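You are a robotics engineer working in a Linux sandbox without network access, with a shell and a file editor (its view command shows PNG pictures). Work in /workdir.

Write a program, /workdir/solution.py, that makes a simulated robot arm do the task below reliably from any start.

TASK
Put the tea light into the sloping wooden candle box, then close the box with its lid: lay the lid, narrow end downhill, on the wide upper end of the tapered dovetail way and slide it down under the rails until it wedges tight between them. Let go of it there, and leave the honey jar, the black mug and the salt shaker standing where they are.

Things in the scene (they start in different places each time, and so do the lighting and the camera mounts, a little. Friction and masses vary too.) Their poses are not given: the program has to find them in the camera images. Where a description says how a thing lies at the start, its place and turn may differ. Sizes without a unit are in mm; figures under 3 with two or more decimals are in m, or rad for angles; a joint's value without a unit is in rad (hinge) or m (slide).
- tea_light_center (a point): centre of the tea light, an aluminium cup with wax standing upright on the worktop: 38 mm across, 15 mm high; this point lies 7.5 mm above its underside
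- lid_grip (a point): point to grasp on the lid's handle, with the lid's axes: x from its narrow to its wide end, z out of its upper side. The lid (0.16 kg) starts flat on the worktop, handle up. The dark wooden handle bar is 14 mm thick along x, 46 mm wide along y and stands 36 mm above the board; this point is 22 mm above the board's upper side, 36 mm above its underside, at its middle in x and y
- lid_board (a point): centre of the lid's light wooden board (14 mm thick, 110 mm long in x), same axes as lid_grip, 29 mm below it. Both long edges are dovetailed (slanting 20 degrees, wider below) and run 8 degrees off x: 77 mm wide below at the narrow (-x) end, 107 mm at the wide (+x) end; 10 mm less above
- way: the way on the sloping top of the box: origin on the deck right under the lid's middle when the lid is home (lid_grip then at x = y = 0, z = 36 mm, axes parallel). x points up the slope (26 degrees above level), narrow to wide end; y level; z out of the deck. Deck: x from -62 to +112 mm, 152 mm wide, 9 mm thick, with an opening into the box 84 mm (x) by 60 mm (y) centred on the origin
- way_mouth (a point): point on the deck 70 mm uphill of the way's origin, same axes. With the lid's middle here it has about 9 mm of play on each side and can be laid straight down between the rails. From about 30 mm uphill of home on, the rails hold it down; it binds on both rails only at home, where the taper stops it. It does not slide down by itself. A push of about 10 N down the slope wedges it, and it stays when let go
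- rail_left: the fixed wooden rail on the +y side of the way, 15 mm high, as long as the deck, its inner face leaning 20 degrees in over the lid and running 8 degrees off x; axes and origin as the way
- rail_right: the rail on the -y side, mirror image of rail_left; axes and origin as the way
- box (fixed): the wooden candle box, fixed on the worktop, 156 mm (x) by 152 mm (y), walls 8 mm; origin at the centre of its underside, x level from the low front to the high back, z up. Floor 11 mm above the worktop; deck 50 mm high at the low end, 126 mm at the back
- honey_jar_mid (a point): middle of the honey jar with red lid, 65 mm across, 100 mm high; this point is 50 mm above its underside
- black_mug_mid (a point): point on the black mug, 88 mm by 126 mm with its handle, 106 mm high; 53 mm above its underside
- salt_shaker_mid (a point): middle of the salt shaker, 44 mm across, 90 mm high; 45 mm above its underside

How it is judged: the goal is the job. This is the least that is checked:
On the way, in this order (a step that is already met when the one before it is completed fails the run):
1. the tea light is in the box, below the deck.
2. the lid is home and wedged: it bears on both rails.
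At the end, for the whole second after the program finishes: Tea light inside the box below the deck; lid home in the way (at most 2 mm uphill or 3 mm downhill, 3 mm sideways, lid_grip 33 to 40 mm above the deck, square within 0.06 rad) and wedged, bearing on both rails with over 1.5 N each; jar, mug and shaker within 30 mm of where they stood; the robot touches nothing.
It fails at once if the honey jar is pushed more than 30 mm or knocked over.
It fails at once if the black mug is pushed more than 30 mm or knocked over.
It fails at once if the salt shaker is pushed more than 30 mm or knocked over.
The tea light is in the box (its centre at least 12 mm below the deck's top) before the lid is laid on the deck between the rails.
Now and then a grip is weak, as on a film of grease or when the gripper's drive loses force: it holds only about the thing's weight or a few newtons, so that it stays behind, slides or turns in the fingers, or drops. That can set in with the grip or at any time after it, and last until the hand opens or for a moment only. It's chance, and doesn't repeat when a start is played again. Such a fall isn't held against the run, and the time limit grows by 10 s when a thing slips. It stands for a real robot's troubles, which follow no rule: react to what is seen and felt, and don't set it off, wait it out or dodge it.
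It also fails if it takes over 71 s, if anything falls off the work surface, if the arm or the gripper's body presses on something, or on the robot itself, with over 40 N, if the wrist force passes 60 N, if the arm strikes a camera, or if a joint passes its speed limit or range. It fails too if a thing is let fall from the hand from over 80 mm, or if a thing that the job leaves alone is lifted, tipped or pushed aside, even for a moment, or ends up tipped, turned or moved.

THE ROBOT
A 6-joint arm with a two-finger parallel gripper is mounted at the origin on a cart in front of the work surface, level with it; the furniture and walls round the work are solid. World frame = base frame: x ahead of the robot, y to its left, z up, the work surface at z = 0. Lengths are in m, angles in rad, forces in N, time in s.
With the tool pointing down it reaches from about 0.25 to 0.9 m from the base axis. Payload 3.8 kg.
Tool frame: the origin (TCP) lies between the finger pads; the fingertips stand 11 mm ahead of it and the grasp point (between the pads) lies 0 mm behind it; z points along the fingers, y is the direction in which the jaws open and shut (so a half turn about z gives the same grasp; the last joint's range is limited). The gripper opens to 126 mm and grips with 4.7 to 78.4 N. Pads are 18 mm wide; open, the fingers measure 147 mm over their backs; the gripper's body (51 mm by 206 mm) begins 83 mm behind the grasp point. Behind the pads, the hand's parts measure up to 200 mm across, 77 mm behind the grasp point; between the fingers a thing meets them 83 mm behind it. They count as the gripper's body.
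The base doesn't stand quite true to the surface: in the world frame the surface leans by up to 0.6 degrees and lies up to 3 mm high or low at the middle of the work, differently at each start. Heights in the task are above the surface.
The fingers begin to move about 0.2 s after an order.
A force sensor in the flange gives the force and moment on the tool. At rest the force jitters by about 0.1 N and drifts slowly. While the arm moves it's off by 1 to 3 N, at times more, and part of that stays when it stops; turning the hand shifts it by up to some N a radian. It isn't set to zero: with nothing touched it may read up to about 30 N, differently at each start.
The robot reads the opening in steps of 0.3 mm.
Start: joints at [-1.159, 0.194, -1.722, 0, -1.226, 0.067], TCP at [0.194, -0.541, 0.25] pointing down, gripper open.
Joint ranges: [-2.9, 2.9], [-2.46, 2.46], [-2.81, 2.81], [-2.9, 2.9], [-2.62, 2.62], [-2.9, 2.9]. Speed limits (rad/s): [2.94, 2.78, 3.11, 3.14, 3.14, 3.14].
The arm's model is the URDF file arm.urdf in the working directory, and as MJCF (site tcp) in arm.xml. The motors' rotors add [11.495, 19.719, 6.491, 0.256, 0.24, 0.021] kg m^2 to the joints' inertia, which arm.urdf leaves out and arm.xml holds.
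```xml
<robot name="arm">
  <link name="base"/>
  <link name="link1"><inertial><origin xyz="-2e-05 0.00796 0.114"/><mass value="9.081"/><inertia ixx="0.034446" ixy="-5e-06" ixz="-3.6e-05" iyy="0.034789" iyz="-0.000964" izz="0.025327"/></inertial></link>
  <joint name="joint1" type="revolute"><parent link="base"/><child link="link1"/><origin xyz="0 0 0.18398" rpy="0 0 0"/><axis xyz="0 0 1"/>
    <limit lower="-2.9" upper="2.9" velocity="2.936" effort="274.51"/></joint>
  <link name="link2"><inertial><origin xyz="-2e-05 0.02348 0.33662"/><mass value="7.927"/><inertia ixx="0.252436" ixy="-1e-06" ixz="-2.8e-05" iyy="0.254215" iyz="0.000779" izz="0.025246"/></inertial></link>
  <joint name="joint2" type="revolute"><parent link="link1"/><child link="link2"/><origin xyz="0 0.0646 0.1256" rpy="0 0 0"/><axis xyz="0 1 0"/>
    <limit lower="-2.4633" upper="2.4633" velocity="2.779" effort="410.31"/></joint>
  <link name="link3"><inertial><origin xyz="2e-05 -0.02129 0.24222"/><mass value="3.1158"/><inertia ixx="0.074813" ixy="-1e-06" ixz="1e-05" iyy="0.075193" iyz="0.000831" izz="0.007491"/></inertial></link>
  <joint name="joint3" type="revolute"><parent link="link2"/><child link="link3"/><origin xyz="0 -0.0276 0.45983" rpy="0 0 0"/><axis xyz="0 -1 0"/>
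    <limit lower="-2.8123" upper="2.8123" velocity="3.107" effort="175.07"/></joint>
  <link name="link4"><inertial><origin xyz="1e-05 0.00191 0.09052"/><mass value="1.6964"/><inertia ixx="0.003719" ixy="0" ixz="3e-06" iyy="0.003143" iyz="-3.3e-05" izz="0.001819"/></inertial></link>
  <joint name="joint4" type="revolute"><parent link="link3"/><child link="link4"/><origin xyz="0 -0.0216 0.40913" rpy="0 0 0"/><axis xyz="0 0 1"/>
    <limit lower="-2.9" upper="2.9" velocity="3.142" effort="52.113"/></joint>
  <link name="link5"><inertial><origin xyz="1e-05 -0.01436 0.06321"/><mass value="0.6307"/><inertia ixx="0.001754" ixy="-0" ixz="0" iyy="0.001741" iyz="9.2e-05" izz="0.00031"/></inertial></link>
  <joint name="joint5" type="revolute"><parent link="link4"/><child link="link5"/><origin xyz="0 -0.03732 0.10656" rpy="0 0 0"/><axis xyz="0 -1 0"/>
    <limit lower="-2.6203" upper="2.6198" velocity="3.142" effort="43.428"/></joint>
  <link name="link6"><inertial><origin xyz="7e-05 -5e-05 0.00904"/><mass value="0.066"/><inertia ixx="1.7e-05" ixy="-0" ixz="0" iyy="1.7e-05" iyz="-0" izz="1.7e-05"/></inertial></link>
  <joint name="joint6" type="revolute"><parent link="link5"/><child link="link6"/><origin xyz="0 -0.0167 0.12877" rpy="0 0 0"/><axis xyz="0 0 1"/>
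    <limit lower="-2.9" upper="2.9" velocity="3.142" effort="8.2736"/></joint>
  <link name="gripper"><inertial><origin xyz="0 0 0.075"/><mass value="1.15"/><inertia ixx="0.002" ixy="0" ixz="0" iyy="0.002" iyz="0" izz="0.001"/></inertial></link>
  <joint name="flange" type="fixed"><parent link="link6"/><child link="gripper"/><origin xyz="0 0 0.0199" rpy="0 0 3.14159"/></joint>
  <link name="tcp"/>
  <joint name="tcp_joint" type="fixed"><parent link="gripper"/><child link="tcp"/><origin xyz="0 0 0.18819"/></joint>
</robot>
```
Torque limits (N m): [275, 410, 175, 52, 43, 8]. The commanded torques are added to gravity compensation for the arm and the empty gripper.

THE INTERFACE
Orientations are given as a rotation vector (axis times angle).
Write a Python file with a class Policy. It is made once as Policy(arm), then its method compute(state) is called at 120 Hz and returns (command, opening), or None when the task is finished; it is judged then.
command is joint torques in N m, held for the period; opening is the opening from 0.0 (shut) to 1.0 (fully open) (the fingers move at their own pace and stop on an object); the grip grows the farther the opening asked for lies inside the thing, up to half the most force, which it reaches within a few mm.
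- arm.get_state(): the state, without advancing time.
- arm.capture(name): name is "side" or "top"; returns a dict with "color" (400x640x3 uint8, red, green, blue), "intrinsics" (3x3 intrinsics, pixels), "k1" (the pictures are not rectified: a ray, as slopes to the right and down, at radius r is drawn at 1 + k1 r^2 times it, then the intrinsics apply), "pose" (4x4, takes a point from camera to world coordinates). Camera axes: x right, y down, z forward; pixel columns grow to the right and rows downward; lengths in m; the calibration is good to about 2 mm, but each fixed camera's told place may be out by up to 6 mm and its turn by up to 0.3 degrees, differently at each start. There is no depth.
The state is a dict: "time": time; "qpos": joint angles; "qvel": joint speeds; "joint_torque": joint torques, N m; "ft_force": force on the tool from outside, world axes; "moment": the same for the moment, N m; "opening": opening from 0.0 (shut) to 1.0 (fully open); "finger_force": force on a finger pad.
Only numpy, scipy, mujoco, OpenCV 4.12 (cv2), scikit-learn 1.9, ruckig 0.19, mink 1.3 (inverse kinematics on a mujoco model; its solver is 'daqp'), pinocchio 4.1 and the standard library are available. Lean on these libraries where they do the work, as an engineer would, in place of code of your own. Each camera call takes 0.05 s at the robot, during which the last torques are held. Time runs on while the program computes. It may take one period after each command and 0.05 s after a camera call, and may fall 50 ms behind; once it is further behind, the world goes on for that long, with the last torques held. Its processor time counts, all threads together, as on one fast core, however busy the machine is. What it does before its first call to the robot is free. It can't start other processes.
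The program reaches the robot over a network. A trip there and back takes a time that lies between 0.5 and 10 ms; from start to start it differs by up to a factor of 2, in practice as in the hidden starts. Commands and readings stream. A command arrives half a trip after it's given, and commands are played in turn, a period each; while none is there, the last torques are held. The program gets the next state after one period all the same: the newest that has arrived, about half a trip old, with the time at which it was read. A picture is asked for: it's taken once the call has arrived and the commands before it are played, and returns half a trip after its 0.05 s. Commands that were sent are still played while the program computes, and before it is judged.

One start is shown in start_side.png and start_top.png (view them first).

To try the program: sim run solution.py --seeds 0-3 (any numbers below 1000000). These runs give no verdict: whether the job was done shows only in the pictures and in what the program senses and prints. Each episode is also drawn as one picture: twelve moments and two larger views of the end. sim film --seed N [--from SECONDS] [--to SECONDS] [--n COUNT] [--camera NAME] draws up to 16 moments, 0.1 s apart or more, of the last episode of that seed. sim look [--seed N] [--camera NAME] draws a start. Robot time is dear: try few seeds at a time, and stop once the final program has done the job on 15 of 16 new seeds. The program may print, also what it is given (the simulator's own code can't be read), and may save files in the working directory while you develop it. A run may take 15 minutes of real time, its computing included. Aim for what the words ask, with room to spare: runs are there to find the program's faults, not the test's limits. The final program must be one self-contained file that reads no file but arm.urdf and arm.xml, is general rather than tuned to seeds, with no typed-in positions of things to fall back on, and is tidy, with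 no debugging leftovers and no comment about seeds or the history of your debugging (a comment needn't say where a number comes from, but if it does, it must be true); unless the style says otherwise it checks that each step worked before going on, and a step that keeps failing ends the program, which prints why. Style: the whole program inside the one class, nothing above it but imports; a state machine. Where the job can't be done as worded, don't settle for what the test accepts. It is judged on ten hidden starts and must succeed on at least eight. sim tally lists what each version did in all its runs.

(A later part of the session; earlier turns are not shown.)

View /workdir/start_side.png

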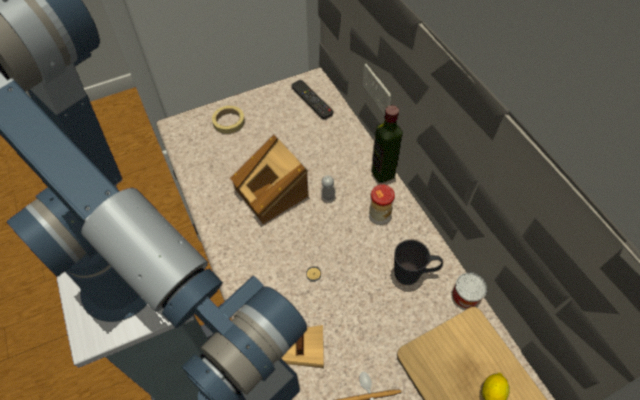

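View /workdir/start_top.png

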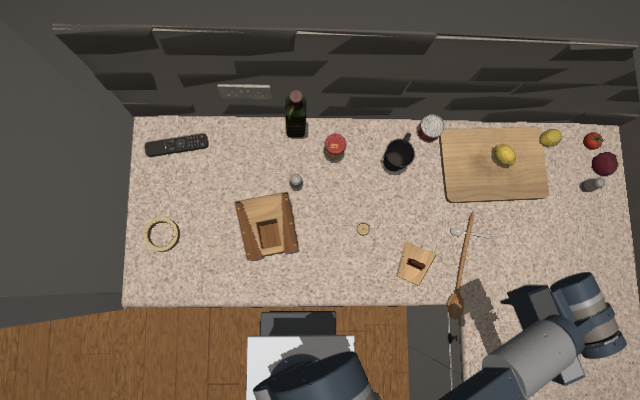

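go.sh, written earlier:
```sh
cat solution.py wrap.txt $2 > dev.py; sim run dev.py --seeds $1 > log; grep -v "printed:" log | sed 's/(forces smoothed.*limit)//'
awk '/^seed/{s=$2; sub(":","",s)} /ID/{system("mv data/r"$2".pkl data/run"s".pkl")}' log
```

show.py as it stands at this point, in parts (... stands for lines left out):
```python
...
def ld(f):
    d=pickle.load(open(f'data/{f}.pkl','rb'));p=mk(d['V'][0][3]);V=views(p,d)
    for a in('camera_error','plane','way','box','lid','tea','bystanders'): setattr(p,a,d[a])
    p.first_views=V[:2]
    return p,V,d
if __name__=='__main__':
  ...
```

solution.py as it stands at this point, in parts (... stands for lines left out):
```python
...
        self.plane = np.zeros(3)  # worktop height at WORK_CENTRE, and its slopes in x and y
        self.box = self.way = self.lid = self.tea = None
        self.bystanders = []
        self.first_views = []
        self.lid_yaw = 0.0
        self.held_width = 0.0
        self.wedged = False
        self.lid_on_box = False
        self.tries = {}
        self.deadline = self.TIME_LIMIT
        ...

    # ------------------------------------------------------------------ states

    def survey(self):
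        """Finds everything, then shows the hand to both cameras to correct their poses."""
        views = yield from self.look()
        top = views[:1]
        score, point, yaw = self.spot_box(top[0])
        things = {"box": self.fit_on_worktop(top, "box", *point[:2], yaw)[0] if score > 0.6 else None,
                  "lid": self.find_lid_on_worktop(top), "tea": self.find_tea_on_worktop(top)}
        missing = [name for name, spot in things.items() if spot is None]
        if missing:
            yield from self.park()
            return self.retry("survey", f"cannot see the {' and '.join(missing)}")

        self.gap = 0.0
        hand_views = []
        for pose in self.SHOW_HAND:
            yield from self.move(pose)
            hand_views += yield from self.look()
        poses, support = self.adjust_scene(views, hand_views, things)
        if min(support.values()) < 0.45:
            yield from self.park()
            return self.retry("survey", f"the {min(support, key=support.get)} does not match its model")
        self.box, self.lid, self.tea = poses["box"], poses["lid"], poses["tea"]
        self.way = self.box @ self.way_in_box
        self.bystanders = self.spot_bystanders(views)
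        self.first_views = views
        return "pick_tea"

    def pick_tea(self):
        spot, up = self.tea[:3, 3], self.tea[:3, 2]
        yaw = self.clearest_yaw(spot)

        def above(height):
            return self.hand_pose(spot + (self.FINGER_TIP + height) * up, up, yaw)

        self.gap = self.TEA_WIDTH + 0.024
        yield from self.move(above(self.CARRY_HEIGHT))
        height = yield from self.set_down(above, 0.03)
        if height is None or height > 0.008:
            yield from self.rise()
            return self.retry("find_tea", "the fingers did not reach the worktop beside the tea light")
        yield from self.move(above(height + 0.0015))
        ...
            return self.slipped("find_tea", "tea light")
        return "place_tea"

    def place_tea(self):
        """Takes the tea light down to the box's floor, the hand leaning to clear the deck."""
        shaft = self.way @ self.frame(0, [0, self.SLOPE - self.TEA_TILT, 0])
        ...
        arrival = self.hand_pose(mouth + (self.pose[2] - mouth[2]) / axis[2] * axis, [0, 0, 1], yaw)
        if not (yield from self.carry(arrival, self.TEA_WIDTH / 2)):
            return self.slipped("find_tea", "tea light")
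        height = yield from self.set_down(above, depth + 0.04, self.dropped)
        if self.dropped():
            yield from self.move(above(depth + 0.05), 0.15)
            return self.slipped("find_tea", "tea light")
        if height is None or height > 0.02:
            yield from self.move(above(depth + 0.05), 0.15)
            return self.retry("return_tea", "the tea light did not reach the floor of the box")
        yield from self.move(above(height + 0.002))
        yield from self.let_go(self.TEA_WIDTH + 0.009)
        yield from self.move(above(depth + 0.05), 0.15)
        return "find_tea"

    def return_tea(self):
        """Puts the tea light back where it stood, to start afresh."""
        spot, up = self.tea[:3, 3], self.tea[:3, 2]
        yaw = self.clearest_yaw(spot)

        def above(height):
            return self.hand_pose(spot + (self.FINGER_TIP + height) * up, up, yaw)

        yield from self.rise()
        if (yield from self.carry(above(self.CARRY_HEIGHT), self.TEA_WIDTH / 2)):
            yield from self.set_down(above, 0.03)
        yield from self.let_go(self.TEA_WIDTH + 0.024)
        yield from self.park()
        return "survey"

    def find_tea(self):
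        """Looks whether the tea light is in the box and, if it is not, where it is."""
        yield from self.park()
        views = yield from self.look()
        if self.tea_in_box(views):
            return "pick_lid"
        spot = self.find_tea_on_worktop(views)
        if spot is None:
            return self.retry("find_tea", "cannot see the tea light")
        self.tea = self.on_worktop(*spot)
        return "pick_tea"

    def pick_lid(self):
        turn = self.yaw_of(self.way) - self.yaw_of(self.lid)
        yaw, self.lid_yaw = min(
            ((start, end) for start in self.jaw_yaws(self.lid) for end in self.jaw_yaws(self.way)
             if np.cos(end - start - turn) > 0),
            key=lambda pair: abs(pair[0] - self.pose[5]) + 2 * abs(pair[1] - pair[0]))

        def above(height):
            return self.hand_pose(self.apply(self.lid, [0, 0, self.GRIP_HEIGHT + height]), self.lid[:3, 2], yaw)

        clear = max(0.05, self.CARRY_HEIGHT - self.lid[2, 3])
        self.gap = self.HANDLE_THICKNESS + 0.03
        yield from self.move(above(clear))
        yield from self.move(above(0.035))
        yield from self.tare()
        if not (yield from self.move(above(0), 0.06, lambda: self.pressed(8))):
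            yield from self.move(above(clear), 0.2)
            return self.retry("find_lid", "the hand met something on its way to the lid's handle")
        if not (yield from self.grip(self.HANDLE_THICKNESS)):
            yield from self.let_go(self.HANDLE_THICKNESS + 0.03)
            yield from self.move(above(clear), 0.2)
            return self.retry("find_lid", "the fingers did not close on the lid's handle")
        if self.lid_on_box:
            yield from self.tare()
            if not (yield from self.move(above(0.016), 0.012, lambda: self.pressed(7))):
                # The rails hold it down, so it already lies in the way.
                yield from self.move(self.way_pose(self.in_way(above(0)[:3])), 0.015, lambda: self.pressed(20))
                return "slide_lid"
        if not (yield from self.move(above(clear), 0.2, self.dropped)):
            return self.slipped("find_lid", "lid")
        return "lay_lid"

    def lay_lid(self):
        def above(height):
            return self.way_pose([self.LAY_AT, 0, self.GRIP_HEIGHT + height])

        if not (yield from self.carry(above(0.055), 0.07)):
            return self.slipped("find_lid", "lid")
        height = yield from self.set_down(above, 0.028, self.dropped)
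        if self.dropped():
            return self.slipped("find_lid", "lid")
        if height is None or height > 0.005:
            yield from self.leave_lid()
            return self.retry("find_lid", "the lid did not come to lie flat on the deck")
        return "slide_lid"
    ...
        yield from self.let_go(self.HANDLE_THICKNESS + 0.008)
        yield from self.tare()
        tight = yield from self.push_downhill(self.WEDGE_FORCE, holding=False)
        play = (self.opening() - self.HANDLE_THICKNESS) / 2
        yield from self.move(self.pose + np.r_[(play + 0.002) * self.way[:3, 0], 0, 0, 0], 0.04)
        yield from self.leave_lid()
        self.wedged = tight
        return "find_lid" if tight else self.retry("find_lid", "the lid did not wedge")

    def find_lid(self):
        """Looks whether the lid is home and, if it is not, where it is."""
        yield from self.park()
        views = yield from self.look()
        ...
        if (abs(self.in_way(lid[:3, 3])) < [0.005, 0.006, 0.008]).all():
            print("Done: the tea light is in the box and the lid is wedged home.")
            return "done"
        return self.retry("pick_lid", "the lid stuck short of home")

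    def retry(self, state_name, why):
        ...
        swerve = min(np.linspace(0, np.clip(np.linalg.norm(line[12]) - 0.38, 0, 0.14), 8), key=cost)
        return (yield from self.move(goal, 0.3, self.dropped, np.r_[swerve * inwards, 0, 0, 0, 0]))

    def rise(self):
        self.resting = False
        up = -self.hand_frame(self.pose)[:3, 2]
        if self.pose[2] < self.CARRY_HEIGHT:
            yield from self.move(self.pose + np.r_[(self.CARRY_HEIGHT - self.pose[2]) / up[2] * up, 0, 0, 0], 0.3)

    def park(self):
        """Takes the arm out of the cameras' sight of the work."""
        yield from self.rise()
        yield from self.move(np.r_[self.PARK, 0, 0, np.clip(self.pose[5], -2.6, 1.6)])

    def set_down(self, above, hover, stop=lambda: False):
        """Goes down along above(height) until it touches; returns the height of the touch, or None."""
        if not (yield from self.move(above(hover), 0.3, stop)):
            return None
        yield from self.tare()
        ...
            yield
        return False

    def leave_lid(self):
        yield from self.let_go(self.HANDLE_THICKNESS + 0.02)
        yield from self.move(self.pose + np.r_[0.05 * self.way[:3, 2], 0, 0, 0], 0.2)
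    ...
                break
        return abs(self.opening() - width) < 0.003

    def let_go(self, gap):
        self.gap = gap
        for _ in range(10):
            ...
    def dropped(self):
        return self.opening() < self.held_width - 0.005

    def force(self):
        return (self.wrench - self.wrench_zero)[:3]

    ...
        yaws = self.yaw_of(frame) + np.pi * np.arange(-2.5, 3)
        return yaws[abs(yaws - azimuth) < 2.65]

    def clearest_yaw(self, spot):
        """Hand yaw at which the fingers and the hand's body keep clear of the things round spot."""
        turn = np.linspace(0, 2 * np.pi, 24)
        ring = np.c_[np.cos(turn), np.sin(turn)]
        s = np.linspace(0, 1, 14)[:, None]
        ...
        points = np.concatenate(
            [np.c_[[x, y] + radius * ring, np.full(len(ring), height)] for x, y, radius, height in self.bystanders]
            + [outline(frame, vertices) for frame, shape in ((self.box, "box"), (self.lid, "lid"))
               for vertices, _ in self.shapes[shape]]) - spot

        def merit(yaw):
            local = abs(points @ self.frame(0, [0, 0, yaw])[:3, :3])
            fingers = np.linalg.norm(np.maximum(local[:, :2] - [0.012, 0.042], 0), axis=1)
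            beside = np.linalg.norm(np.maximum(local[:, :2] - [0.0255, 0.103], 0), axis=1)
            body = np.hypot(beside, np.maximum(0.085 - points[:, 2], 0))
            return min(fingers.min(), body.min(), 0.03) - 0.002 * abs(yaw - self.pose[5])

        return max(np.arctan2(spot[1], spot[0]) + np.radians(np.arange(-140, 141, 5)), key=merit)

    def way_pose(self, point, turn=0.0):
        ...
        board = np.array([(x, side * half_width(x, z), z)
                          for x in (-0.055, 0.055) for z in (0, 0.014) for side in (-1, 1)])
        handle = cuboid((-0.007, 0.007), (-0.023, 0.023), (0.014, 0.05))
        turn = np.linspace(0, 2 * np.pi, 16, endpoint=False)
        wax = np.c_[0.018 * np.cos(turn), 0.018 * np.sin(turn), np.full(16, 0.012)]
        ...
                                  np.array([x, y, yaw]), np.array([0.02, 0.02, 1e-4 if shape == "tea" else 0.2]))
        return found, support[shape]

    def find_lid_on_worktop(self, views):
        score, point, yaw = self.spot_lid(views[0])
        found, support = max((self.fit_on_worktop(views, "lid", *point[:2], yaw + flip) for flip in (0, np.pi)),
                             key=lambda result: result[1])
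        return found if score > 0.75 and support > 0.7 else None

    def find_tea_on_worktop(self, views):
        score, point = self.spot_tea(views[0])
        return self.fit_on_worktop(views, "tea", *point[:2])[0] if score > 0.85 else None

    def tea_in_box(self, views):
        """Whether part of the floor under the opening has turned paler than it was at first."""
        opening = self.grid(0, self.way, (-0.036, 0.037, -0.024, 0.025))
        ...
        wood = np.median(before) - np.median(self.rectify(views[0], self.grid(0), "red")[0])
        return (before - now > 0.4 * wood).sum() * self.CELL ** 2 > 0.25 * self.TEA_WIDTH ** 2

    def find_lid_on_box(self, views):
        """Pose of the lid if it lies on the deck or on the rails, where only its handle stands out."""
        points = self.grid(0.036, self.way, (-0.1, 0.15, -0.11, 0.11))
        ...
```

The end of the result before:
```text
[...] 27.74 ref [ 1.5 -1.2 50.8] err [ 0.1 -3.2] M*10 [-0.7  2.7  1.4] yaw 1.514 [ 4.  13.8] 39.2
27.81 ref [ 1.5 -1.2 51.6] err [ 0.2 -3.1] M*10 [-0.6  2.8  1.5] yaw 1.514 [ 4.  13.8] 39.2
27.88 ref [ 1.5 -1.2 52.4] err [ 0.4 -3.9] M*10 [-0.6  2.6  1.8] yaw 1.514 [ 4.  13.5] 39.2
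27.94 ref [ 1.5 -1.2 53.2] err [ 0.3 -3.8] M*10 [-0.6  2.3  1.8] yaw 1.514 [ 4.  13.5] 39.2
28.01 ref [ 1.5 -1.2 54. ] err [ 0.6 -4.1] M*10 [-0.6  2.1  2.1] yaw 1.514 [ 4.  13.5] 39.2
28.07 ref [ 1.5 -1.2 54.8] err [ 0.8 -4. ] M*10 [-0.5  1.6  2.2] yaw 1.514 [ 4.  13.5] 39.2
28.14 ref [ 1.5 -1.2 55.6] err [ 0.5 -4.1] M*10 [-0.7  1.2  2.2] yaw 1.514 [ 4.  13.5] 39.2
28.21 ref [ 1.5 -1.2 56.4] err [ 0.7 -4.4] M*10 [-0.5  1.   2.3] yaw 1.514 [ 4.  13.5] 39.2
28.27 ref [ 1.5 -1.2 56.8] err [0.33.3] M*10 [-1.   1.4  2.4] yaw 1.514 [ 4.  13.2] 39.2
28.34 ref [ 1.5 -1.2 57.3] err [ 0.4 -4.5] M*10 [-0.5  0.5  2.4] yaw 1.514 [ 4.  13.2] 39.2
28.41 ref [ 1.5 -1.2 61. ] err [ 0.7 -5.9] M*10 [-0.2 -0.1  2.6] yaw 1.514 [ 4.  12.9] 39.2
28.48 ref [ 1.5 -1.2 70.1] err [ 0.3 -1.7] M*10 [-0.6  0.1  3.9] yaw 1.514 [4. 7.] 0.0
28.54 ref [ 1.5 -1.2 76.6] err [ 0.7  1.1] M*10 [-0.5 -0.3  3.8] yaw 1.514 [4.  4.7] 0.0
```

```bash
cd /workdir; python - <<'E'
s=open('solution.py').read()
def rep(a,b,n=1):
    global s
    assert s.count(a)>=1,a
    s=s.replace(a,b) if n==0 else s.replace(a,b,n)
def cut(a,b,new):
    global s
    i=s.index(a);j=s.index(b,i);s=s[:i]+new+s[j:]
cut("    def survey(self)","    def place_tea",'''    def survey(self):
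        """Finds everything, then shows the hand to both cameras to correct their poses."""
        yield from self.park()
        views = yield from self.look()
        things = {"box": self.find_box(views[:1]), "lid": self.find_lid_on_worktop(views[:1]),
                  "tea": self.find_tea_on_worktop(views[:1])}
        missing = [name for name, spot in things.items() if spot is None]
        if missing:
            return self.retry("survey", f"cannot see the {' and '.join(missing)}")

        hand_views = []
        for pose in self.SHOW_HAND:
            yield from self.move(pose)
            hand_views += yield from self.look()
        poses, support = self.adjust_scene(views, hand_views, things)
        if min(support.values()) < 0.4:
            return self.retry("survey", f"the {min(support, key=support.get)} does not match its model")
        self.box, self.lid, self.tea = poses["box"], poses["lid"], poses["tea"]
        self.way = self.box @ self.way_in_box
        self.bystanders = self.spot_bystanders(views)
        self.reference = [self.without_tea(view) for view in views]
        return "pick_tea"

    def pick_tea(self):
        above, clear = self.tea_approach()
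        self.gap = self.TEA_WIDTH + 0.024
        yield from self.move(above(clear))
        height = yield from self.set_down(above, 0.03)
        if height is None or height > 0.009:
            return self.retry("find_tea", "the fingers did not get down beside the tea light")
        yield from self.move(above(height + 0.0015))
        if not (yield from self.grip(self.TEA_WIDTH - 0.001, self.TEA_HEIGHT)):
            yield from self.let_go(self.TEA_WIDTH + 0.024)
            return self.retry("find_tea", "no firm grip on the tea light")
        if not (yield from self.lift(above, clear)):
            return self.slipped("find_tea", "tea light")
        return "place_tea"

''')
rep('''        height = yield from self.set_down(above, depth + 0.04, self.dropped)
        if self.dropped():
            yield from self.move(above(depth + 0.05), 0.15)
            return self.slipped("find_tea", "tea light")
        if height is None or height > 0.02:
            yield from self.move(above(depth + 0.05), 0.15)
            return self.retry("return_tea", "the tea light did not reach the floor of the box")
        yield from self.move(above(height + 0.002))
        yield from self.let_go(self.TEA_WIDTH + 0.009)
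        yield from self.move(above(depth + 0.05), 0.15)
        return "find_tea"
''','''        height = yield from self.set_down(above, depth + 0.04, self.dropped)
        self.tea_was_inside = self.in_way(self.tcp()[:3, 3])[2] < -0.025
        if self.dropped():
            return self.slipped("find_tea", "tea light")
        if height is None or not self.tea_was_inside:
            self.tea_was_inside = False
            return self.retry("return_tea", "the tea light did not reach the floor of the box")
        yield from self.move(above(height + 0.002))
        yield from self.let_go(self.held_width + 0.011)
        return "find_tea"
''')
cut("    def return_tea(self)","    def lay_lid",'''    def return_tea(self):
        """Puts the tea light back where it was picked up, to start afresh."""
        yield from self.rise()
        above, clear = self.tea_approach()
        if (yield from self.carry(above(clear), self.TEA_WIDTH / 2)):
            yield from self.set_down(above, 0.03, self.dropped)
        yield from self.let_go(self.TEA_WIDTH + 0.024)
        return "survey"

    def find_tea(self):
        """Looks whether the tea light is in the box and, if it is not, where it is."""
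        yield from self.park()
        views = yield from self.look()
        spot = self.find_tea_on_worktop(views)
        if spot is not None:
            self.tea = self.on_worktop(*spot)
            return "pick_tea"
        place, frame = self.find_moved_tea(views)
        # The deck hides part of the floor, so a tea light that was felt inside need not be seen.
        if place == "in the box" or (place is None and self.tea_was_inside):
            return "pick_lid"
        if place is None:
            return self.retry("find_tea", "cannot see the tea light")
        print(f"The tea light lies {place}.")
        self.tea = frame
        return "pick_tea"

    def pick_lid(self):
        turn = self.yaw_of(self.way) - self.yaw_of(self.lid)
        yaw, self.lid_yaw = min(
            ((start, end) for start in self.jaw_yaws(self.lid) for end in self.jaw_yaws(self.way)
             if np.cos(end - start - turn) > 0),
            key=lambda pair: abs(pair[0] - self.pose[5]) + 2 * abs(pair[1] - pair[0]))
        in_way = self.lid_on_box and (abs(self.in_way(self.lid[:3, 3])) < [0.025, 0.007, 0.008]).all()
        if in_way:
            self.lid, yaw = self.way @ self.frame(self.in_way(self.lid[:3, 3]) * [1, 0, 0]), self.lid_yaw

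        def above(height):
            return self.hand_pose(self.apply(self.lid, [0, 0, self.GRIP_HEIGHT + height]), self.lid[:3, 2], yaw)

        clear = max(0.06, self.CARRY_HEIGHT - self.lid[2, 3])
        self.gap = self.HANDLE_THICKNESS + 0.03
        yield from self.move(above(clear))
        yield from self.move(above(0.035))
        yield from self.tare()
        if not (yield from self.move(above(0), 0.045, lambda: self.pressed(6))):
            return self.retry("find_lid", "the hand met something on its way to the lid's handle")
        if not (yield from self.grip(self.HANDLE_THICKNESS)):
            yield from self.let_go(self.HANDLE_THICKNESS + 0.03)
            return self.retry("find_lid", "no firm grip on the lid's handle")
        if in_way:
            return "slide_lid"
        if self.lid_on_box:
            yield from self.tare()
            if not (yield from self.move(above(0.016), 0.006, lambda: self.pressed(6))):
                # The rails hold it down, so it does lie in the way.
                yield from self.move(above(0), 0.02)
                return "slide_lid"
        if not (yield from self.lift(above, clear)):
            return self.slipped("find_lid", "lid")
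        return "lay_lid"

''')
rep("height > 0.005:\n            yield from self.leave_lid()","height > 0.0065:\n            yield from self.let_go(self.HANDLE_THICKNESS + 0.02)")
rep('''        if self.dropped():
            yield from self.leave_lid()
''','''        if self.dropped():
            yield from self.let_go(self.HANDLE_THICKNESS + 0.02)
''')
cut("        play = (self.opening()","    def find_lid(self)",'''        play = (self.opening() - self.HANDLE_THICKNESS) / 2
        lid_at = self.in_way(self.tcp()[:3, 3])[0] + play
        yield from self.move(self.pose + np.r_[(play + 0.001) * self.way[:3, 0], 0, 0, 0], 0.04)
        yield from self.let_go(self.HANDLE_THICKNESS + 0.02)
        self.wedged = tight and abs(lid_at) < 0.006
        return "find_lid" if self.wedged else self.retry("find_lid", "the lid did not wedge at home")

''')
rep('"the lid stuck short of home"','"the lid is not seen at home"')
cut("    def leave_lid","    def let_go",'''    def lift(self, above, height):
        """Lifts what is gripped; returns False if it is lost, or was put back as the grip went slack."""
        if (yield from self.move(above(height), 0.2, lambda: self.dropped() or self.slack())):
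            return True
        if not self.dropped():
            yield from self.set_down(above, 0.025, self.dropped)
        if not self.dropped():
            yield from self.let_go(self.held_width + 0.02)
        return False

    def grip(self, *widths):
        """Closes the fingers; returns whether they firmly hold something of one of these widths."""
        self.gap = 0.0
        yield from self.wait(0.3)
        for _ in range(10):
            before = self.opening()
            yield from self.wait(0.1)
            if abs(self.opening() - before) < 0.0004:
                break
        self.held_width = self.opening()
        return not self.slack() and any(abs(self.held_width - width) < 0.003 for width in widths)

''')
rep('''    def force(self):''','''    def slack(self):
        return self.state["finger_force"] < 15

    def force(self):''')
cut("    def rise(self)","    def set_down",'''    def rise(self):
        """Backs the hand out along its own axis."""
        up = -self.hand_frame(self.pose)[:3, 2]
        top = self.CARRY_HEIGHT + 0.05 * (up[2] < 0.92)
        if self.pose[2] < top:
            yield from self.move(self.pose + np.r_[(top - self.pose[2]) / up[2] * up, 0, 0, 0], 0.25)

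    def park(self):
        """Takes the arm out of the cameras' sight of the work, always to the same outline."""
        yield from self.rise()
        self.gap = 0.0
        yield from self.move(np.r_[self.PARK, 0, 0, 0 if self.pose[5] > -1.8 else -np.pi])

''')
cut("    def clearest_yaw","        turn = np.linspace",'''    def tea_approach(self):
        """Returns the hand's pose as a function of the fingertips' height, and a clear height."""
        spot, up, yaw = self.tea[:3, 3], self.tea[:3, 2], self.clearest_yaw()

        def above(height):
            return self.hand_pose(spot + (self.FINGER_TIP + height) * up, up, yaw)

        return above, max(0.07, self.CARRY_HEIGHT - spot[2])

    def clearest_yaw(self):
        """Hand yaw at which the fingers and the hand's body keep clear of the things round the tea light."""
''')
rep('''self.shapes[shape]]) - spot

        def merit(yaw):
            local = abs(points @ self.frame(0, [0, 0, yaw])[:3, :3])
''','''self.shapes[shape]])
        points = self.apply(np.linalg.inv(self.tea), points)
        points = points[points[:, 2] > 0.004]

        def merit(yaw):
            local = abs(points @ self.frame(0, [0, 0, yaw - self.yaw_of(self.tea)])[:3, :3])
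''')
rep("np.arctan2(spot[1], spot[0]) + np","np.arctan2(self.tea[1, 3], self.tea[0, 3]) + np")
rep('''    def find_lid_on_worktop(self''','''    def find_box(self, views):
        score, point, yaw = self.spot_box(views[0])
        return self.fit_on_worktop(views, "box", *point[:2], yaw)[0] if score > 0.7 else None

    def find_lid_on_worktop(self''')
rep('''        score, point, yaw = self.spot_lid(views[0])
''','''        score, point, yaw = self.spot_lid(views[0])
        if score < 0.75:
            return None
''');rep("found if score > 0.75 and support > 0.7 else None","found if support > 0.55 else None")
cut("    def tea_in_box","    def find_lid_on_box",'''    def without_tea(self, view):
        """The view with the tea light painted over in the worktop's colour."""
        centre = self.project(view, self.camera(view), self.apply(self.tea, [0, 0, 0.01]))
        rows, columns = np.indices(view["tint"].shape)
        distance = np.hypot(columns - centre[0], rows - centre[1])
        ring = (distance > 10) & (distance < 18)
        return {**view, **{channel: np.where(distance < 10, np.median(view[channel][ring]), view[channel])
                           for channel in ("tint", "red")}}

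    def find_moved_tea(self, views):
        """Finds the tea light, either way up, as a small patch that has changed colour since the survey.

        Returns what it lies on and its frame there, or (None, None).
        """
        points = self.grid(0.012)
        changes = []
        for view, reference in zip(views, self.reference):
            change = (np.dstack(self.rectify(view, points, "tint", "red"))
                      - np.dstack(self.rectify(reference, points, "tint", "red")))
            blob = cv2.GaussianBlur(change, (0, 0), 3.5) - cv2.GaussianBlur(change, (0, 0), 10)
            changes.append(np.linalg.norm(blob, axis=-1) * ~self.behind_robot(view, points))
        score, point = self.peak(changes[0] + np.minimum(changes[1], changes[0]) / 2, points)
        if score < 0.025:
            return None, None

        def sighted_on(frame, level):
            eye, seen = self.apply(np.linalg.inv(frame), [self.camera(views[0])[:3, 3], point])
            x, y, _ = eye + (seen - eye) * (level + 0.012 - eye[2]) / (seen[2] - eye[2])
            return x, abs(y), frame @ self.frame([x, y, level])

        x, y, _ = sighted_on(self.way, -0.012)
        if abs(x) < 0.04 and y < 0.03:
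            return "in the box", None
        x, y, frame = sighted_on(self.way, 0)
        if -0.062 < x < 0.112 and y < 0.076:
            return "on the box", frame if y < 0.04 + 0.14 * x else sighted_on(self.way, 0.015)[2]
        x, y, frame = sighted_on(self.lid, 0.014)
        if abs(x) < 0.055 and y < 0.041 + 0.14 * x:
            return "on the lid", frame
        return "overturned on the worktop", self.on_worktop(*point[:2])

''')
rep("self.first_views","self.reference",0)
rep("    TEA_TILT","    TEA_HEIGHT = 0.015\n    TEA_TILT")
rep("        self.wedged = False\n","        self.tea_was_inside = False\n        self.wedged = False\n")
open('solution.py','w').write(s)
w=open('wrap.txt').read()
w=w.replace("def grip(s,w)","def grip(s,*w)").replace("grip(w)","grip(*w)").replace("    def hook(s)","""    def find_moved_tea(s,v):
        op=s.peak
        def pk(*a):
            r=op(*a);print(' moved tea score %.3f'%r[0],r[1]*1e3);return r
        s.peak=pk;r=super().find_moved_tea(v);del s.peak;print('  ',r[0]);return r
    def hook(s)""")
open('wrap.txt','w').write(w)
E
sed -i 's/p.first_views=V\[:2\]/p.reference=V[:2]/' show.py
python - <<'E'
from show import *
for f in('run24','run20','run21','run22','run23','run25'):
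    p,V,d=ld(f);p.reference=[p.without_tea(v) for v in V[:2]];op=p.peak
    def pk(*a):
        r=op(*a);print('   %.3f'%r[0],r[1]*1e3,end=' ');return r
    p.peak=pk
    print(f,p.find_moved_tea(V[6:8])[0])
E
sed -i 's/TEA=(.3,2.6);LID=(.2,2.8)/TEA=(.3,1.8);LID=(.6,2.3)/' drop.txt; bash go.sh 24,26-32 drop.txt
```

```text
   0.179 [ 240.   -234.03   10.8 ] run24 overturned on the worktop
   0.453 [602.98 114.01  10.61] run20 in the box
   0.142 [602.99 161.99  11.24] run21 in the box
   0.230 [ 459.01 -279.02   11.19] run22 overturned on the worktop
   0.181 [521.99 200.99  12.43] run23 in the box
   0.075 [588.   167.99  11.53] run25 in the box
seed 24: ran (54.44 s, 0.39 s of it while the program computed)
  peaks : {'wrist_N': 16.16, 'joint_speed': 0.6}
    KEY 31742473 support {'hand': 0.94, 'box': 0.68, 'lid': 0.98, 'tea': 1.0} cam [ 3.7 -2.3 -0.3  2.3  4.   0.2] [-0.6 -2.9 -2.4  3.2 -0.8  1.9] plane [-0.7 -0.   2.7]
     touch pick_tea 1.2 [-1.4  0.8  8. ]
     grip 36.0 ff 39.2
     FORCED DROP place_tea 0.43 at 11.1 [  -2.9 -346.7  106.9]
    11.7 s: the tea light slipped from the fingers; trying again.
     touch pick_tea 1.4 [-2.4  0.2 10.8]
     grip 36.0 ff 39.2
     touch place_tea 3.5 [-3.   1.   6.8]
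     moved tea score 0.215 [528. 237.  12.]
       in the box
     grip 13.8 ff 39.2
     FORCED DROP lay_lid 1.25 at 34.4 [ -48.8 -349.2  158.9]
    35.0 s: the lid slipped from the fingers; trying again.
     grip 13.8 ff 39.2
     touch lay_lid 2.4 [-3.9 -0.3  4.4]
     push True [ 4.  -0.1 38.9] F [0.8 0.3 1.7] turn 0.2 op 13.8
     push True [-4.1  0.  38.9] F [13.2  2.3  2.3] turn -1.6 op 22.2
     lid seen [ 1.4 -1.6  4.1] [ 0.  0. 15.]
    Done: the tea light is in the box and the lid is wedged home.
    survey@0.0 pick_tea@5.3 place_tea@10.9 find_tea@11.7 pick_tea@13.9 place_tea@19.4 find_tea@25.5 pick_lid@28.7 lay_lid@33.3 find_lid@35.0 pick_lid@36.7 lay_lid@41.7 slide_lid@45.2 wedge_lid@47.5 find_lid@49.9 done@53.0 fr [1. 1. 1. 1. 1. 1.]
seed 26: ran (50.29 s, 0.18 s of it while the program computed)
  peaks : {'wrist_N': 17.3, 'joint_speed': 0.61}
    KEY 30875452 support {'hand': 0.96, 'box': 0.67, 'lid': 0.85, 'tea': 1.0} cam [ 1.8 -3.1 -0.3  2.5  1.8 -2.2] [ 0.5 -0.2 -6.   2.5  0.9  1.6] plane [-1.4 -0.6  1.1]
     touch pick_tea 0.7 [-1.   1.4  9.8]
     grip 36.3 ff 39.2
     FORCED DROP place_tea 1.24 at 12.2 [ -46.1 -243.3  128.4]
    12.8 s: the tea light slipped from the fingers; trying again.
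     touch pick_tea -1.0 [-3.3  1.3 13.6]
     grip 35.7 ff 39.2
     touch place_tea -1.5 [-2.6  0.4  5.3]
     moved tea score 0.167 [483.  192.   10.9]
       in the box
     grip 13.8 ff 39.2
     FORCED DROP lay_lid 1.98 at 36.2 [88.  -0.  78.8]
     touch lay_lid 27.9 [-0.  -0.  -0.1]
    36.7 s: the lid slipped from the fingers; trying again.
     lid seen [ 1.9 -1.4  2.4] [-0.  -0.  20.2]
     grip 13.8 ff 39.2
     push True [ 1.5 -0.  36.8] F [-0.4 -0.1 -1.1] turn 0.0 op 13.8
     push True [-5.5 -0.1 37. ] F [16.3  0.7 -1.1] turn -1.7 op 22.2
     lid seen [ 2.1 -1.6  2.5] [-0.  -0.  15.9]
    Done: the tea light is in the box and the lid is wedged home.
    survey@0.0 pick_tea@5.2 place_tea@11.1 find_tea@12.8 pick_tea@14.9 place_tea@20.9 find_tea@26.9 pick_lid@29.4 lay_lid@34.5 find_lid@36.7 pick_lid@39.0 wedge_lid@43.4 find_lid@45.9 done@48.9 fr [1. 1. 1. 1. 1. 1.]
seed 27: ran (40.78 s, 0.38 s of it while the program computed)
  peaks : {'wrist_N': 14.9, 'joint_speed': 0.6}
    KEY 30690446 support {'hand': 0.97, 'box': 0.75, 'lid': 0.84, 'tea': 0.94} cam [ 0.   2.1 -0.4 -1.2 -1.1  1.4] [ 2.  -0.2 -4.9  0.8 -0.4 -2.1] plane [ 0.5 -0.9 -1.5]
     touch pick_tea 1.4 [-1.3  0.2  8. ]
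     grip 35.4 ff 39.2
     FORCED DROP place_tea 1.39 at 12.8 [ 18.1 -18.4  95. ]
     touch place_tea None [ 0.  -2.7 -1.4]
    13.3 s: the tea light slipped from the fingers; trying again.
     moved tea score 0.442 [528.   87.   12.4]
       in the box
     grip 13.8 ff 39.2
     FORCED DROP lay_lid 0.97 at 20.9 [ -11.1 -262.9  138.2]
    21.6 s: the lid slipped from the fingers; trying again.
     grip 13.8 ff 39.2
     touch lay_lid 2.8 [-3.3 -0.8  4.9]
     push True [ 3.9  0.1 39.6] F [ 0.6 -0.4  2.7] turn 0.0 op 13.8
     push True [-4.3  0.4 39.5] F [14.9 -1.1  1.1] turn -2.3 op 22.2
     lid seen [ 1.8 -1.2  4.8] [ 0.   0.  38.3]
    Done: the tea light is in the box and the lid is wedged home.
    survey@0.0 pick_tea@5.3 place_tea@11.6 find_tea@13.3 pick_lid@15.5 lay_lid@20.1 find_lid@21.6 pick_lid@22.9 lay_lid@27.7 slide_lid@31.7 wedge_lid@34.0 find_lid@36.4 done@39.4 fr [1. 1. 1. 1. 1. 1.]
seed 28: ran (42.84 s, 0.28 s of it while the program computed)
  peaks : {'wrist_N': 15.91, 'joint_speed': 0.6}
    KEY 29142405 support {'hand': 0.98, 'box': 0.72, 'lid': 0.68, 'tea': 0.84} cam [ 3.  -2.  -0.6  0.9  2.9  1.7] [ 2.1  0.3 -7.3  1.1  0.4  0.4] plane [-1.1  2.9  2.5]
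     touch pick_tea 4.1 [-4.1  0.5  9.4]
     grip 36.3 ff 39.1
     FORCED DROP place_tea 1.03 at 11.1 [10.5 -0.  99.9]
     touch place_tea None [-2.   0.2 -2.1]
    11.7 s: the tea light slipped from the fingers; trying again.
     moved tea score 0.415 [630.  138.   11.5]
       in the box
     grip 13.8 ff 39.2
     FORCED DROP lay_lid 1.87 at 21.1 [-101.5 -226.7  185.2]
    21.7 s: the lid slipped from the fingers; trying again.
     grip 13.8 ff 39.2
     touch lay_lid 0.9 [-8.   1.2  9. ]
     push True [ 4.  -0.7 37.7] F [ 1.7 -1.7  2.9] turn -2.8 op 13.8
     push True [-4.5 -0.2 37.6] F [14.5  0.7 -0.7] turn -2.9 op 22.2
     lid seen [ 0.9 -1.8  3.5] [ 0.  -0.  31.5]
    Done: the tea light is in the box and the lid is wedged home.
    survey@0.0 pick_tea@5.2 place_tea@10.2 find_tea@11.7 pick_lid@14.6 lay_lid@19.5 find_lid@21.7 pick_lid@23.9 lay_lid@29.2 slide_lid@33.5 wedge_lid@35.8 find_lid@38.3 done@41.4 fr [1. 1. 1. 1. 1. 1.]
seed 29: ran (55.9 s, 0.23 s of it while the program computed)
  peaks : {'wrist_N': 15.19, 'joint_speed': 0.61}
    KEY 32665366 support {'hand': 0.93, 'box': 0.75, 'lid': 0.52, 'tea': 0.88} cam [ 1.4 -1.4 -1.8  0.5  1.1  2.7] [ 1.   0.9 -5.1  0.5  0.5 -0.7] plane [ 0.4 -0.5 -0.7]
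     touch pick_tea 2.1 [-2.4  1.3  9.1]
     grip 36.3 ff 39.2
     FORCED DROP place_tea 0.50 at 11.1 [ 107.1 -452.9   51.6]
    11.7 s: the tea light slipped from the fingers; trying again.
     touch pick_tea 1.1 [-1.6  2.  11.7]
     grip 36.3 ff 39.2
     touch place_tea -2.4 [-3.2  0.3  6.5]
     moved tea score 0.164 [444.  258.   12.3]
       in the box
     grip 13.8 ff 39.2
     FORCED DROP lay_lid 1.43 at 34.8 [  36.4 -264.2  116.1]
    35.4 s: the lid slipped from the fingers; trying again.
     grip 13.8 ff 39.2
     touch lay_lid -1.3 [-4.8 -0.8  6.1]
     push True [14.7  1.9 35.7] F [5.7 0.2 2. ] turn -22.8 op 13.8
     push True [-4.6  1.6 35.4] F [15.2 -1.5 -2.2] turn -19.8 op 22.2
     lid seen [ 2.6 -1.7  3.4] [-0.  -0.  30.8]
    Done: the tea light is in the box and the lid is wedged home.
    survey@0.0 pick_tea@5.2 place_tea@10.8 find_tea@11.7 pick_tea@13.8 place_tea@19.2 find_tea@26.3 pick_lid@29.0 lay_lid@33.6 find_lid@35.4 pick_lid@37.0 lay_lid@42.5 slide_lid@46.2 wedge_lid@48.0 find_lid@50.9 done@54.5 fr [1.  1.  1.1 1.  1.  1. ]
seed 30: ran (35.11 s, 0.25 s of it while the program computed)
  peaks : {'wrist_N': 22.11, 'joint_speed': 0.6}
    KEY 28385785 support {'hand': 0.94, 'box': 0.7, 'lid': 0.87, 'tea': 1.0} cam [-1.2 -3.5 -3.2  1.3 -1.   0.4] [-1.4  2.2 -3.1  0.5  0.5  1.2] plane [-1.9  1.6 -0.3]
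     touch pick_tea 1.4 [-2.1  1.3 10. ]
     grip 36.6 ff 39.2
     FORCED DROP place_tea 1.51 at 12.4 [ -3.6 -64.8 108.6]
     touch place_tea None [-0.7 -1.  -0.1]
    12.9 s: the tea light slipped from the fingers; trying again.
     moved tea score 0.076 [435.   72.    9.9]
       in the box
     grip 13.8 ff 39.2
     FORCED DROP lay_lid 2.07 at 21.6 [88.  0. 65.]
     touch lay_lid 23.8 [-22.2  -3.2  20.6]
    22.0 s: the lid slipped from the fingers; trying again.
     lid seen [0.8 0.3 1.6] [-0.   0.  49.3]
     grip 13.8 ff 39.2
     push True [ 0.4  0.  36.8] F [-0.3  0.5 -1.2] turn 0.0 op 13.8
     push True [-4.5 -0.1 37. ] F [15.7 -0.2  6.1] turn -2.4 op 22.2
     lid seen [ 1.1 -0.1  1.8] [-0.  -0.  55.2]
    Done: the tea light is in the box and the lid is wedged home.
    survey@0.0 pick_tea@5.2 place_tea@11.1 find_tea@12.9 pick_lid@15.0 lay_lid@19.7 find_lid@22.0 pick_lid@24.1 wedge_lid@28.5 find_lid@30.7 done@33.7 fr [1.  1.  1.1 1.  1.  1. ]
seed 31: ran (46.36 s, 0.47 s of it while the program computed)
  peaks : {'wrist_N': 14.13, 'joint_speed': 0.6}
    KEY 28464568 support {'hand': 0.95, 'box': 0.73, 'lid': 0.91, 'tea': 1.0} cam [ 2.2  2.5 -0.4 -2.2  1.3 -0.6] [ 2.6 -3.4 -3.3  3.3  1.4  0.7] plane [-0.8  1.5  1.3]
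     touch pick_tea 2.1 [-3.4  0.3  9.9]
     grip 36.3 ff 39.0
     FORCED DROP place_tea 0.96 at 11.8 [ -0.4 -37.5 105.3]
     touch place_tea None [-0.2 -1.3 -0.9]
    12.3 s: the tea light slipped from the fingers; trying again.
     moved tea score 0.166 [660.  186.   11.6]
       in the box
     grip 13.8 ff 39.2
    18.8 s: the lid slipped from the fingers; trying again.
     grip 13.8 ff 39.2
     FORCED DROP lay_lid 0.81 at 26.3 [-107.6 -411.1  187.4]
    27.0 s: the lid slipped from the fingers; trying again.
     grip 13.8 ff 39.2
     touch lay_lid 3.5 [-3.6 -1.   6.2]
     push True [ 3.9  0.2 40.4] F [1.3 0.6 1.6] turn -0.2 op 13.8
     push True [-5.6  0.5 40.3] F [14.2 -1.2 -1.7] turn -0.7 op 22.2
     lid seen [ 0.8 -1.7  3.7] [ 0.   0.  20.6]
    Done: the tea light is in the box and the lid is wedged home.
    survey@0.0 pick_tea@5.2 place_tea@11.0 find_tea@12.3 pick_lid@14.7 find_lid@18.8 pick_lid@20.9 lay_lid@25.7 find_lid@27.0 pick_lid@28.3 lay_lid@33.1 slide_lid@37.2 wedge_lid@39.5 find_lid@42.0 done@45.0 fr [1. 1. 1. 1. 1. 1.]
seed 32: stopped at 17.47 s: the force at the wrist passed 60 N (17.47 s, 0.33 s of it while the program computed)
  peaks : {'wrist_N': 60.3, 'joint_speed': 0.6}
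    KEY 31507863 support {'hand': 0.93, 'box': 0.72, 'lid': 0.71, 'tea': 1.0} cam [ 5.   0.5  2.6 -0.4  4.2 -0.9] [ 0.5  1.8 -2.2 -1.5  0.9  0.6] plane [-0.4  0.4  1.8]
     touch pick_tea 2.3 [-1.5  1.5 10.2]
     grip 36.3 ff 39.2
     FORCED DROP place_tea 1.31 at 11.9 [  10.4 -222.9   99.7]
    12.5 s: the tea light slipped from the fingers; trying again.
     moved tea score 0.227 [453.  111.   11.8]
       overturned on the worktop
    The tea light lies overturned on the worktop.
seed 24 drawn, picture: /workdir/pics/film_49_24.png
seed 26 drawn, picture: /workdir/pics/film_49_26.png
seed 27 drawn, picture: /workdir/pics/film_49_27.png
seed 28 drawn, picture: /workdir/pics/film_49_28.png
seed 29 drawn, picture: /workdir/pics/film_49_29.png
seed 30 drawn, picture: /workdir/pics/film_49_30.png
seed 31 drawn, picture: /workdir/pics/film_49_31.png
seed 32 drawn, picture: /workdir/pics/film_49_32.png
8 run
```

View /workdir/pics/film_49_32.png

```bash
cd /workdir; python - <<'E'
from show import *
ims=[]
for f in('run32','run30','run27','run31','run28'):
    p,V,d=ld(f);r=[]
    for v in V[6:8]:
        u=p.project(v,p.camera(v),d['way'][:3,3]).astype(int)-[45,42]
        r.append(cv2.resize(v['rgb'][u[1]:u[1]+90,u[0]:u[0]+90,::-1].astype(np.uint8),None,fx=4,fy=4,interpolation=cv2.INTER_CUBIC))
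    ims.append(np.vstack(r))
p,V,d=ld('run29');poses={k:d[k] for k in('box','lid','tea')}
v=V[1];u=(p.project(v,p.camera(v),d['lid'][:3,3])*8).astype(int)-180
q=mk(d['V'][0][3]);q.camera_error=p.camera_error
cv2.imwrite('m.png',np.hstack(ims))
E
```

View /workdir/m.png

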